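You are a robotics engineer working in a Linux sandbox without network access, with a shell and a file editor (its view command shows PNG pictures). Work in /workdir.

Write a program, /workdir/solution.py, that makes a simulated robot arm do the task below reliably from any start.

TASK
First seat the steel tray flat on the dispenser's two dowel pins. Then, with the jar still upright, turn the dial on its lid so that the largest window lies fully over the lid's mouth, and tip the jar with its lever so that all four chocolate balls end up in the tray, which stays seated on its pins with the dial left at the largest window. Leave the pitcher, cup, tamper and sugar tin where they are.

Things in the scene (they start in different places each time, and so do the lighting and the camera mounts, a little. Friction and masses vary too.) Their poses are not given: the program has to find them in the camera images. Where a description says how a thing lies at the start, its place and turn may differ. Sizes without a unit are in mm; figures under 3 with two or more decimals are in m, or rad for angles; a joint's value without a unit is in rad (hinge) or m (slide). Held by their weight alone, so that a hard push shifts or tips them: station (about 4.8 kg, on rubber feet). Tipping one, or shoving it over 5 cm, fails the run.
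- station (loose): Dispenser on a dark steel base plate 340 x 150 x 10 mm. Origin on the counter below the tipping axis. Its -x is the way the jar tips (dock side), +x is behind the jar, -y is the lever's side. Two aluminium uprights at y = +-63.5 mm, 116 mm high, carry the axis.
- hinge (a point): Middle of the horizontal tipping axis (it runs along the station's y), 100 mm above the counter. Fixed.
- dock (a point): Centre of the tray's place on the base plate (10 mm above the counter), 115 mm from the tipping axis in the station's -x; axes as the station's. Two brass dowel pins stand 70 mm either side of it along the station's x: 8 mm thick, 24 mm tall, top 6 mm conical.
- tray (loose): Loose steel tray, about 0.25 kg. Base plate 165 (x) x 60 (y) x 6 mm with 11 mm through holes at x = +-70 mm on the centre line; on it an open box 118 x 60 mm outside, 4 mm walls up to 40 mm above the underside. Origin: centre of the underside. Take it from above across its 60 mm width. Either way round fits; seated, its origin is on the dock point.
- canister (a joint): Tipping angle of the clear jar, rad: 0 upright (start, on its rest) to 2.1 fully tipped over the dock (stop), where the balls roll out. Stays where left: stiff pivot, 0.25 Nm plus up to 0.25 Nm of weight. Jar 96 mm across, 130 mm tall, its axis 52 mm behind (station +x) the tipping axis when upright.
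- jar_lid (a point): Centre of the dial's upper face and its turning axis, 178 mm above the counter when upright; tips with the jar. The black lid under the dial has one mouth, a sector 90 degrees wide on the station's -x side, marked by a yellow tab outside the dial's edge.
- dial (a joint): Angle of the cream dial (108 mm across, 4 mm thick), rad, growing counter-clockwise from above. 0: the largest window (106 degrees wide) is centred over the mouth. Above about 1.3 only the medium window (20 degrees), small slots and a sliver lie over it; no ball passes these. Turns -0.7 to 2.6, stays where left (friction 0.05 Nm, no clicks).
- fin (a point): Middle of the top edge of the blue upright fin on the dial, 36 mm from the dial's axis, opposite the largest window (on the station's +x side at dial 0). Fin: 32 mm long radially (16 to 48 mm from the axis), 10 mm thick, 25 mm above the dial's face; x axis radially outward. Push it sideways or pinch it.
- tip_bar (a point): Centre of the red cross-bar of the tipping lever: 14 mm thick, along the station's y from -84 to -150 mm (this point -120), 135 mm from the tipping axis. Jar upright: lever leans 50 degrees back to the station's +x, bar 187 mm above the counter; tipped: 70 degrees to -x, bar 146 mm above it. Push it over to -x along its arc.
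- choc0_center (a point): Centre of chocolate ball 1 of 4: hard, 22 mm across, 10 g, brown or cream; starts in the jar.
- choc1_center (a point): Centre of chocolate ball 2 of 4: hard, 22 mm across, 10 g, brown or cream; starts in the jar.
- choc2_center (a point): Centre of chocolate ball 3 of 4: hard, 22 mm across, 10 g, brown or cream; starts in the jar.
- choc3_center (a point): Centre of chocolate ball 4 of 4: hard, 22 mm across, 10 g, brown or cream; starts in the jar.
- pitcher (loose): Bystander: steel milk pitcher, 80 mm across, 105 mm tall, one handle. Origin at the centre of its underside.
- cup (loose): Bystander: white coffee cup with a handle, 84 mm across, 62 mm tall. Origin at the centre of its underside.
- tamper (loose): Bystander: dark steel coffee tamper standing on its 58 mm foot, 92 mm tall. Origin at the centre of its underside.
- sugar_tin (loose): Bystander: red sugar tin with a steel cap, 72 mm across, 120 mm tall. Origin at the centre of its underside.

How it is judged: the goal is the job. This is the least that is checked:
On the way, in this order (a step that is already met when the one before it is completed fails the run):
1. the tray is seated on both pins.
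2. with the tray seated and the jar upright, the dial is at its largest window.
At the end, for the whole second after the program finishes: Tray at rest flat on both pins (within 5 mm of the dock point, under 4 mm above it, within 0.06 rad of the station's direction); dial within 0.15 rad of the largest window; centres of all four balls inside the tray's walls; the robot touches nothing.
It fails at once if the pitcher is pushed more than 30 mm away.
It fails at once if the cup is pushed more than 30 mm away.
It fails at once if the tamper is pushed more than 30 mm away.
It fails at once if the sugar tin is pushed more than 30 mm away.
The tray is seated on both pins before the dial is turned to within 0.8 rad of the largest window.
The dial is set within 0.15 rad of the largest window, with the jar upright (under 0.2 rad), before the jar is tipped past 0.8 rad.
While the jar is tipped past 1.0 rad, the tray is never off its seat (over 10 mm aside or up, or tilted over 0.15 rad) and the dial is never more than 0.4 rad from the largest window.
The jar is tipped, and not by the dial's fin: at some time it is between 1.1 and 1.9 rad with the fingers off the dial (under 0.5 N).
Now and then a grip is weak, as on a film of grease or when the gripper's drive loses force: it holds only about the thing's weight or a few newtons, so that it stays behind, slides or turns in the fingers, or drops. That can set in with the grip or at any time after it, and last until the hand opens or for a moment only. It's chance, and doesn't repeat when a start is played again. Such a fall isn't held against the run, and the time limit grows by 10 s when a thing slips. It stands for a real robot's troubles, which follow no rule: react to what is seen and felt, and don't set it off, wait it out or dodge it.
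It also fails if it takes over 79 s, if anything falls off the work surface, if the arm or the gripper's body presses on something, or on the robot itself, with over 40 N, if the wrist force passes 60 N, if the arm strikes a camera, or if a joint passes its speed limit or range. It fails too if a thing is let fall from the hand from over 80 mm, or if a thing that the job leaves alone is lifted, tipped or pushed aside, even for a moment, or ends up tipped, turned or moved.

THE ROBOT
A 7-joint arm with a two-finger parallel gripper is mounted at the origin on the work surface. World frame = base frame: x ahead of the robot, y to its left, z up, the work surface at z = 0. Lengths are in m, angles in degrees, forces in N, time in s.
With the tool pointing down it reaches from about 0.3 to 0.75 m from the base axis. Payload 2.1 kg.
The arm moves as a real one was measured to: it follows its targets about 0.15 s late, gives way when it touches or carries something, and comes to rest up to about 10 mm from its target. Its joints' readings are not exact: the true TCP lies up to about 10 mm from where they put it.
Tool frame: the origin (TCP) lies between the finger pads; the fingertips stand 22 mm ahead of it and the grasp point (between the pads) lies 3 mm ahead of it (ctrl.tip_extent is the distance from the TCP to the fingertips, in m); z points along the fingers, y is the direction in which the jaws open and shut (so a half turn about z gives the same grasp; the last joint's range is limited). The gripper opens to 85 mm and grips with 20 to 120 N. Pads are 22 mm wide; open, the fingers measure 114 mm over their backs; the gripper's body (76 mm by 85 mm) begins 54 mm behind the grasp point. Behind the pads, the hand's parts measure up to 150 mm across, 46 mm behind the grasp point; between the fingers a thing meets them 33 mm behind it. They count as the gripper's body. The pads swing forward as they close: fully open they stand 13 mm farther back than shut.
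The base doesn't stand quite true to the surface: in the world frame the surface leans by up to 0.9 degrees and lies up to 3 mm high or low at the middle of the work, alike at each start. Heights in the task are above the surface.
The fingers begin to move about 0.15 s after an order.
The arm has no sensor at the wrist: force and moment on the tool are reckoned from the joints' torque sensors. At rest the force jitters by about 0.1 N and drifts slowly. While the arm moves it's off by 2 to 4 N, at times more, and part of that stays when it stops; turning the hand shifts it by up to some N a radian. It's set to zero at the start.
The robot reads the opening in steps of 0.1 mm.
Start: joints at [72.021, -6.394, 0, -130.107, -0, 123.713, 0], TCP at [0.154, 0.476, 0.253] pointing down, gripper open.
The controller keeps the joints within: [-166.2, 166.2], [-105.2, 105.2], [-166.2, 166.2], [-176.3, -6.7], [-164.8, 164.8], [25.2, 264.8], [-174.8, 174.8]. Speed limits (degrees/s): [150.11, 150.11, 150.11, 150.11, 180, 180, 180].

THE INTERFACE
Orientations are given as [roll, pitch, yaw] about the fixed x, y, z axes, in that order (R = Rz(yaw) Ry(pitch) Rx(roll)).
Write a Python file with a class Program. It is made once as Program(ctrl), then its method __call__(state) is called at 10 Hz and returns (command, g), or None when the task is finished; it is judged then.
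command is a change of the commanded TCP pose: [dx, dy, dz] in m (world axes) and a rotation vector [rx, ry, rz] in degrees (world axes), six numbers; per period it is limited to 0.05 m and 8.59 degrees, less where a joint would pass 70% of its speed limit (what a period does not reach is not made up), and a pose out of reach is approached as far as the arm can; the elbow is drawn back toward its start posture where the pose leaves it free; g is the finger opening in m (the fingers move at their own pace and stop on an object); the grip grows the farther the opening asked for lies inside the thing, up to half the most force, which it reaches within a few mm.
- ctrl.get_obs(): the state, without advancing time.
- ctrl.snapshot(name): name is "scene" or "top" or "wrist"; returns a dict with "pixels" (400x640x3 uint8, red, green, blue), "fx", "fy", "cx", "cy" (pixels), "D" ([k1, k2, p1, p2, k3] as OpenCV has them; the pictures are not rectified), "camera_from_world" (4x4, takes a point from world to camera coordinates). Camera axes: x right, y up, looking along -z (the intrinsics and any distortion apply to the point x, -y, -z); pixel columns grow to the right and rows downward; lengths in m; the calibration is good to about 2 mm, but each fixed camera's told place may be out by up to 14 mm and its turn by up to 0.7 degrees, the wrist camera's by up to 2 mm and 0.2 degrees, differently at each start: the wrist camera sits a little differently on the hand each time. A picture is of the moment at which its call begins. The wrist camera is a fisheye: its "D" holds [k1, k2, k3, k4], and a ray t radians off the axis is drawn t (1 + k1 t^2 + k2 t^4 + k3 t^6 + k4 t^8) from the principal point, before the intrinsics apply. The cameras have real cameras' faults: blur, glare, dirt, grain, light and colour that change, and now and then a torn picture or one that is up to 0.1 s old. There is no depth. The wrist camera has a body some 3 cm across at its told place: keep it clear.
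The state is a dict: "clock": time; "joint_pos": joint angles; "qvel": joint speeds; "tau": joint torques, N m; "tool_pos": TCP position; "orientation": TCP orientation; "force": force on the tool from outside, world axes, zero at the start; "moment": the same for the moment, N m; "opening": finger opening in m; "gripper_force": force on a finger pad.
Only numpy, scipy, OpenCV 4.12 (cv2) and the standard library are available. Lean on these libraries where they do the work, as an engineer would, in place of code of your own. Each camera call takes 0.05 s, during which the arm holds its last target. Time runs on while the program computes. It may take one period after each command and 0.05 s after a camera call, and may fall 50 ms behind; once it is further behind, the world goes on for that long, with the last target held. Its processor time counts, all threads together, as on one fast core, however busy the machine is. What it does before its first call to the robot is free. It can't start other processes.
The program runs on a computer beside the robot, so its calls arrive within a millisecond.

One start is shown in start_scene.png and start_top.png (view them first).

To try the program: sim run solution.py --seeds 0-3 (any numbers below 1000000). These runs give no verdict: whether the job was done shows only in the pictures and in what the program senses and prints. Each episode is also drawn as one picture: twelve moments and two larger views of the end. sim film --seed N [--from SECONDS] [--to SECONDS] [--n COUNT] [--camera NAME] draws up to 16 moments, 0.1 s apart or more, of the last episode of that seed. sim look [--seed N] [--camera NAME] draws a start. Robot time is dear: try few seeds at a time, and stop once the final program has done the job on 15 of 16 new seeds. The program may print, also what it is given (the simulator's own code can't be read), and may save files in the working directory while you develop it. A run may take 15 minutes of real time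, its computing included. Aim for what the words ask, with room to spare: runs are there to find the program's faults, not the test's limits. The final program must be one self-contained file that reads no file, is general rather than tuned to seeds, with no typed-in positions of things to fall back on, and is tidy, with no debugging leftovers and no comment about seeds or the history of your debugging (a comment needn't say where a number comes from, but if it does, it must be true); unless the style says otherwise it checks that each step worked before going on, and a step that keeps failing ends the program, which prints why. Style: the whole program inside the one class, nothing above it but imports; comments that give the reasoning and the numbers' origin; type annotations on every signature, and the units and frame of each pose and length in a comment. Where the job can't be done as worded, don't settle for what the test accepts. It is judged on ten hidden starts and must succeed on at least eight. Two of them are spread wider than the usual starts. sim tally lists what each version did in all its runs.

View /workdir/start_scene.png

View /workdir/start_top.png

```bash
cd /workdir; ls -la; sim --help; sim run --help; sim look --help; sim film --help; nproc; python3 -c "import cv2, scipy, numpy; print(cv2.__version__, scipy.__version__, numpy.__version__)"
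```

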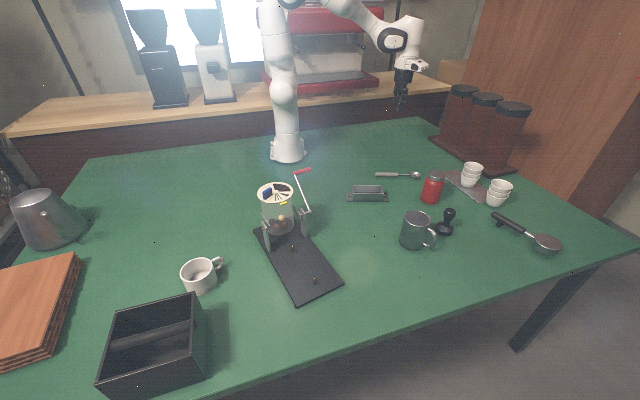

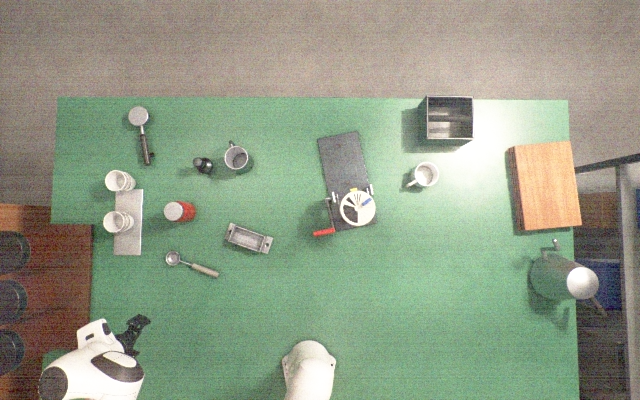

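```text
total 924
drwxr-xr-x  3 agent agent   4096 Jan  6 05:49 .
drwxr-xr-x 23 root  root    4096 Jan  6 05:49 ..
drwxr-xr-x  2 agent agent   4096 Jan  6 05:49 pics
-rw-r--r--  1 agent agent 426361 Jan  1  1970 start_scene.png
-rw-r--r--  1 agent agent 503281 Jan  1  1970 start_top.png
usage: sim [-h] {run,look,film,tally} ...

positional arguments:
  {run,look,film,tally}

options:
  -h, --help            show this help message and exit
usage: sim run [-h] [--seeds SEEDS] [--film] program

positional arguments:
  program

options:
  -h, --help     show this help message and exit
  --seeds SEEDS
  --film
usage: sim look [-h] [--seed SEED] [--camera CAMERA]

options:
  -h, --help       show this help message and exit
  --seed SEED
  --camera CAMERA
usage: sim film [-h] [--seed SEED] [--from START] [--to STOP] [--n N]
                [--camera CAMERA]

options:
  -h, --help       show this help message and exit
  --seed SEED
  --from START
  --to STOP
  --n N
  --camera CAMERA
4
4.12.0 1.16.1 2.3.5
```

```bash
cd /workdir; for s in 0 1 2 3 4 5 6 7 8 9 10 11; do sim look --seed $s --camera top; done; sim look --seed 0 --camera wrist; ls pics; python3 -c "import matplotlib; print(matplotlib.__version__)"; pip list 2>/dev/null
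```

```text
picture: /workdir/pics/look_1.png
picture: /workdir/pics/look_2.png
picture: /workdir/pics/look_3.png
picture: /workdir/pics/look_4.png
picture: /workdir/pics/look_5.png
picture: /workdir/pics/look_6.png
picture: /workdir/pics/look_7.png
picture: /workdir/pics/look_8.png
picture: /workdir/pics/look_9.png
picture: /workdir/pics/look_10.png
picture: /workdir/pics/look_11.png
picture: /workdir/pics/look_12.png
picture: /workdir/pics/look_13.png
look_1.png
look_10.png
look_11.png
look_12.png
look_13.png
look_2.png
look_3.png
look_4.png
look_5.png
look_6.png
look_7.png
look_8.png
look_9.png
Traceback (most recent call last):
  File "<string>", line 1, in <module>
    import matplotlib; print(matplotlib.__version__)
    ^^^^^^^^^^^^^^^^^
ModuleNotFoundError: No module named 'matplotlib'
```

```bash
cd /workdir; python3 -c "
import cv2,numpy as np
I=[cv2.imread(f'pics/look_{i}.png') for i in range(1,13)]
print(I[0].shape)
cv2.imwrite('m.png',np.vstack([np.hstack(I[i*3:i*3+3]) for i in range(4)]))"
```

View /workdir/m.png

View /workdir/pics/look_13.png

```text
(400, 640, 3)
```

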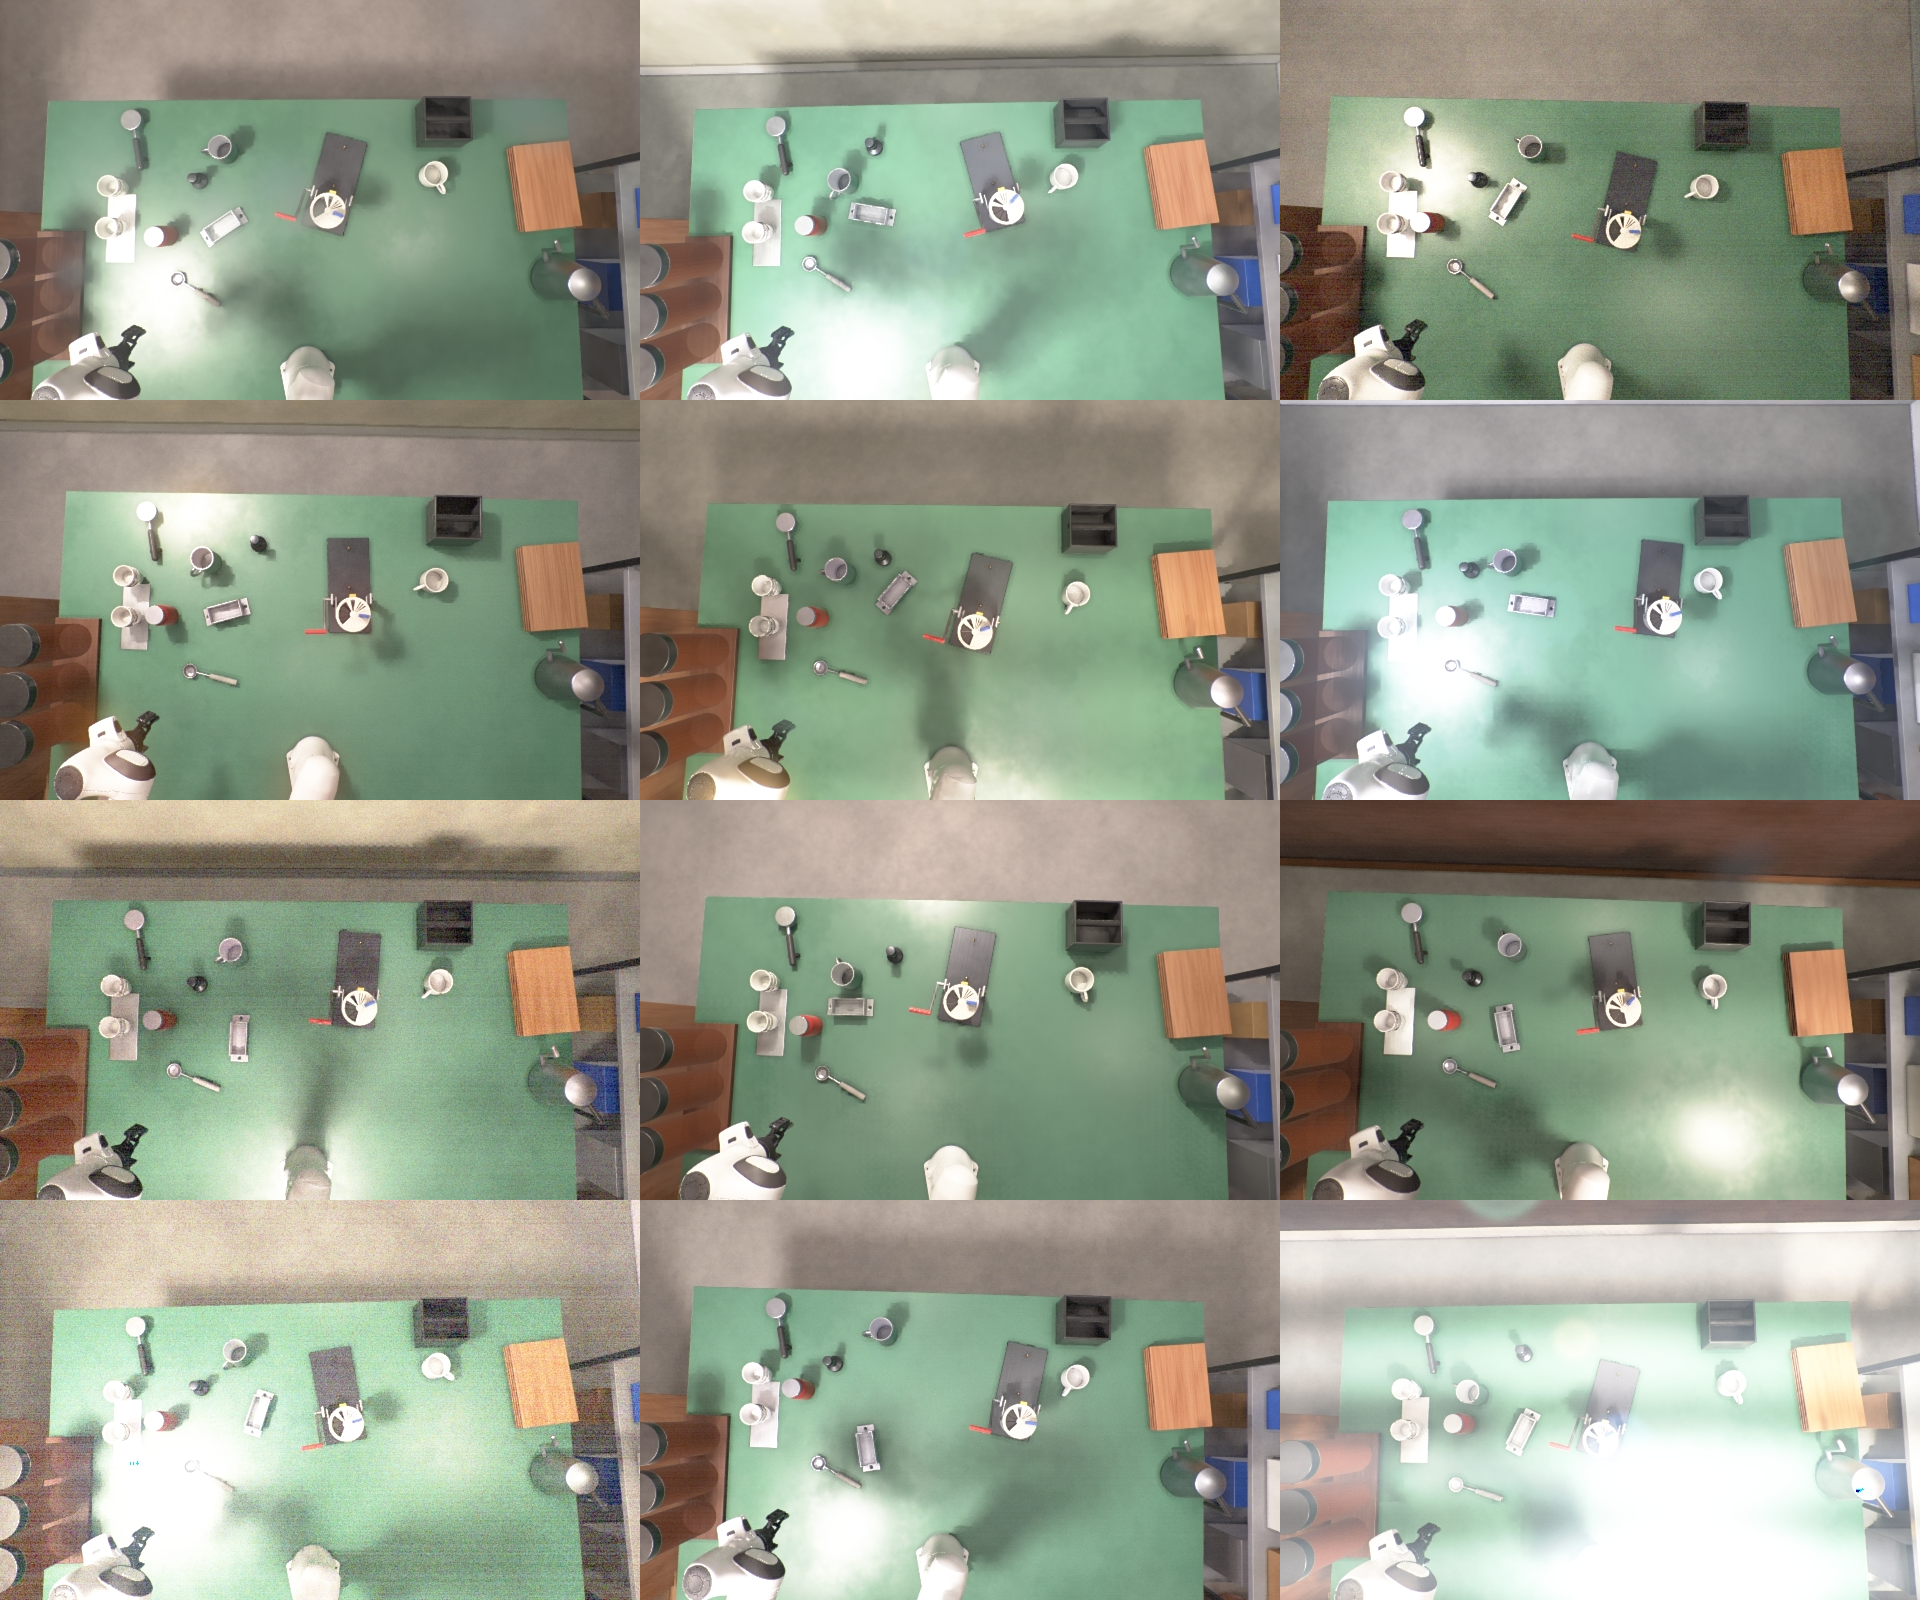

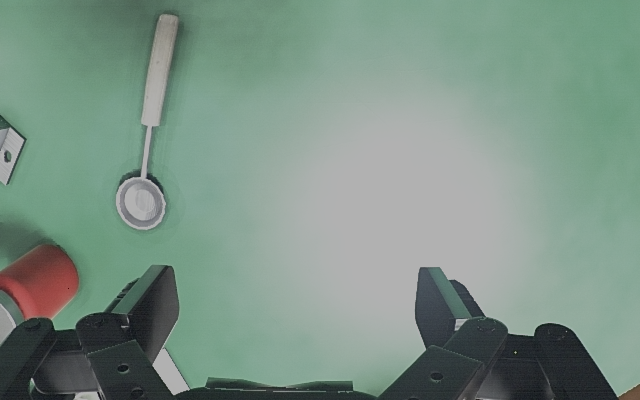

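```bash
cd /workdir; mkdir -p data; cat > probe.py <<'E'
import numpy as np, pickle, time, os
from scipy.spatial.transform import Rotation as Ro
class Program:
    def __init__(s, ctrl):
        s.c=ctrl; s.g=s.run(); s.log=[]; s.shots=[]
        o=ctrl.get_obs(); print(o, ctrl.tip_extent, [a for a in dir(ctrl) if not a.startswith('_')])
        s.p=np.array(o['tool_pos']); s.R=Ro.from_euler('xyz',o['orientation'],degrees=True)
    def __call__(s, st):
        s.st=st; s.log.append((dict(st),s.p.copy(),s.R.as_matrix()))
        return next(s.g,None)
    def go(s,p,R,T,g=.085):
        p0=s.p.copy();R0=s.R; rv=(R*R0.inv()).as_rotvec(); n=int(T*10)
        for i in range(1,n+1):
            u=i/n;u=u*u*(3-2*u)
            pn=p0+(np.array(p)-p0)*u;Rn=Ro.from_rotvec(rv*u)*R0
            c=np.r_[pn-s.p,(Rn*s.R.inv()).as_rotvec(degrees=True)];s.p=pn;s.R=Rn
            yield c,g
        for i in range(8): yield np.zeros(6),g
    def shot(s,n):
        d=s.c.snapshot(n); d['name']=n; d['obs']=s.c.get_obs(); s.shots.append(d); return d
    def run(s):
        for n in ('top','scene','wrist'):
            d=s.shot(n); print(n,{k:np.round(v,4).tolist() for k,v in d.items() if k not in('pixels','name','obs')}); print(np.linalg.inv(d['camera_from_world']).round(4))
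        D=lambda y:Ro.from_euler('xyz',[180,0,y],degrees=True)
        for p,y,T in [([.42,.25,.25],0,2.5),([.42,.25,.16],0,1),([.42,.15,.3],0,1.5),([.5,-.08,.3],0,2),([.6,-.08,.25],0,1.5),([.6,-.08,.25],90,2),([.4,-.08,.3],90,2),([.4,-.08,.3],0,2)]:
            yield from s.go(p,D(y),T)
            s.shot('wrist'); print(p,y,s.st['tool_pos'].round(4),s.st['orientation'].round(2),s.st['joint_pos'].round(1),s.st['force'].round(1))
        k=len(os.listdir('data'))
        pickle.dump((s.shots,s.log),open(f'data/p{k}.pkl','wb'))
E
time sim run probe.py --seeds 0
```

```text
seed 0: ran (22.75 s)
  peaks (forces smoothed over 0.04 s; joint_speed as a share of its limit): {'wrist_N': 0.78, 'joint_speed': 0.37}
  printed:
    {'clock': 0.0, 'joint_pos': array([ 7.20206635e+01, -6.43431990e+00,  2.74657127e-04, -1.30195503e+02,
           -6.32189680e-06,  1.23714062e+02,  2.74395436e-04]), 'qvel': array([-0.03136946, -0.03963516, -0.03341883, -0.00185115,  0.01579614,
            0.04243191, -0.01869292]), 'tau': array([ -0.19786245, -26.65682141,  -0.2471584 ,  23.14756175,
             0.66153032,   2.4680767 ,   0.09781045]), 'tool_pos': array([0.15416382, 0.47505784, 0.25296853]), 'orientation': array([1.79999964e+02, 4.71212943e-02, 7.20206655e+01]), 'force': array([0., 0., 0.]), 'moment': array([-0.00223334, -0.00144461, -0.0033593 ]), 'gripper_force': 0.0, 'opening': 0.08542799999999999} 0.022 ['PlanningError', 'get_obs', 'snapshot', 'tip_extent']
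    top {'fx': 361.6333, 'fy': 361.2167, 'cx': 319.85, 'cy': 198.5417, 'D': [-0.0539, 0.0591, -0.0008, 0.0007, -0.0192], 'camera_from_world': [[-0.013, -0.9999, 0.0073, -0.0363], [0.9977, -0.0125, 0.0663, -0.5882], [-0.0662, 0.0081, 0.9978, -1.2438], [0.0, 0.0, 0.0, 1.0]]}
    [[-0.013   0.9977 -0.0662  0.504 ]
     [-0.9999 -0.0125  0.0081 -0.0336]
     [ 0.0073  0.0663  0.9978  1.2803]
     [ 0.      0.      0.      1.    ]]
    scene {'fx': 276.7778, 'fy': 276.7778, 'cx': 319.5, 'cy': 199.5, 'D': [0.0016, 0.0, 0.0, 0.0, 0.0], 'camera_from_world': [[0.2872, 0.9579, 0.0011, -0.1334], [-0.5924, 0.1767, 0.786, 0.2269], [0.7527, -0.2264, 0.6182, -1.3784], [0.0, 0.0, 0.0, 1.0]]}
    [[ 2.8720e-01 -5.9240e-01  7.5270e-01  1.2103e+00]
     [ 9.5790e-01  1.7670e-01 -2.2640e-01 -2.2440e-01]
     [ 1.1000e-03  7.8600e-01  6.1820e-01  6.7390e-01]
     [ 0.0000e+00  0.0000e+00  0.0000e+00  1.0000e+00]]
    wrist {'fx': 419.3, 'fy': 419.0, 'cx': 319.5, 'cy': 199.5, 'D': [-0.012, 0.0, 0.0, 0.0], 'camera_from_world': [[-0.9509, 0.3095, 0.0002, -0.0114], [-0.2984, -0.9165, -0.2665, 0.5166], [-0.0823, -0.2535, 0.9638, -0.2452], [0.0, 0.0, 0.0, 1.0]]}
    [[-9.509e-01 -2.984e-01 -8.230e-02  1.231e-01]
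     [ 3.095e-01 -9.165e-01 -2.535e-01  4.148e-01]
     [ 2.000e-04 -2.665e-01  9.638e-01  3.740e-01]
     [ 0.000e+00  0.000e+00  0.000e+00  1.000e+00]]
    [0.42, 0.25, 0.25] 0 [0.4152 0.2474 0.2504] [179.85   0.49   0.69] [  41.3   -8.8  -10.3 -133.    -1.8  123.8   31.4] [ 3.1 -3.7 -0.8]
    [0.42, 0.25, 0.16] 0 [0.4183 0.2465 0.1598] [178.71   0.48   0.31] [ 3.680e+01  1.000e-01 -6.000e+00 -1.377e+02 -1.300e+00  1.367e+02
      3.140e+01] [ 1.8 -4.1 -0.5]
    [0.42, 0.15, 0.3] 0 [0.4231 0.154  0.2966] [-179.28   -0.53   -0.91] [  26.7  -18.2   -6.4 -135.7   -1.7  118.4   22.3] [ 4.1 -2.7 -1.6]
    [0.5, -0.08, 0.3] 0 [ 0.5001 -0.0807  0.2991] [179.09  -1.1   -0.59] [   4.4   -8.9  -12.7 -125.9   -3.1  118.4   -6.2] [ 3.2 -3.5  0.2]
    [0.6, -0.08, 0.25] 0 [ 0.5952 -0.0807  0.2496] [179.04   0.37  -0.58] [-2.000e+00  1.080e+01 -5.700e+00 -1.092e+02  1.000e-01  1.196e+02
     -7.100e+00] [ 2.7 -2.5 -0.4]
    [0.6, -0.08, 0.25] 90 [ 0.596  -0.077   0.2495] [-179.8    -0.42   88.96] [-9.200e+00  1.080e+01  1.800e+00 -1.091e+02  1.000e-01  1.196e+02
     -9.640e+01] [-3.2 -1.   0. ]
    [0.4, -0.08, 0.3] 90 [ 0.406  -0.0771  0.2975] [179.82  -0.22  89.18] [-1.040e+01 -2.440e+01 -5.000e-01 -1.412e+02  1.000e-01  1.169e+02
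     -1.000e+02] [-0.4  1.   0.2]
    [0.4, -0.08, 0.3] 0 [ 0.4052 -0.0823  0.2967] [ 1.7969e+02 -5.0000e-02  6.8000e-01] [ -20.5  -24.6    8.4 -141.2    3.6  116.9  -15.1] [ 3.1 -2.3  0.7]
seed 0 drawn, picture: /workdir/pics/film_1_0.png
1 run

real	0m26.972s
user	0m0.017s
sys	0m0.017s
```

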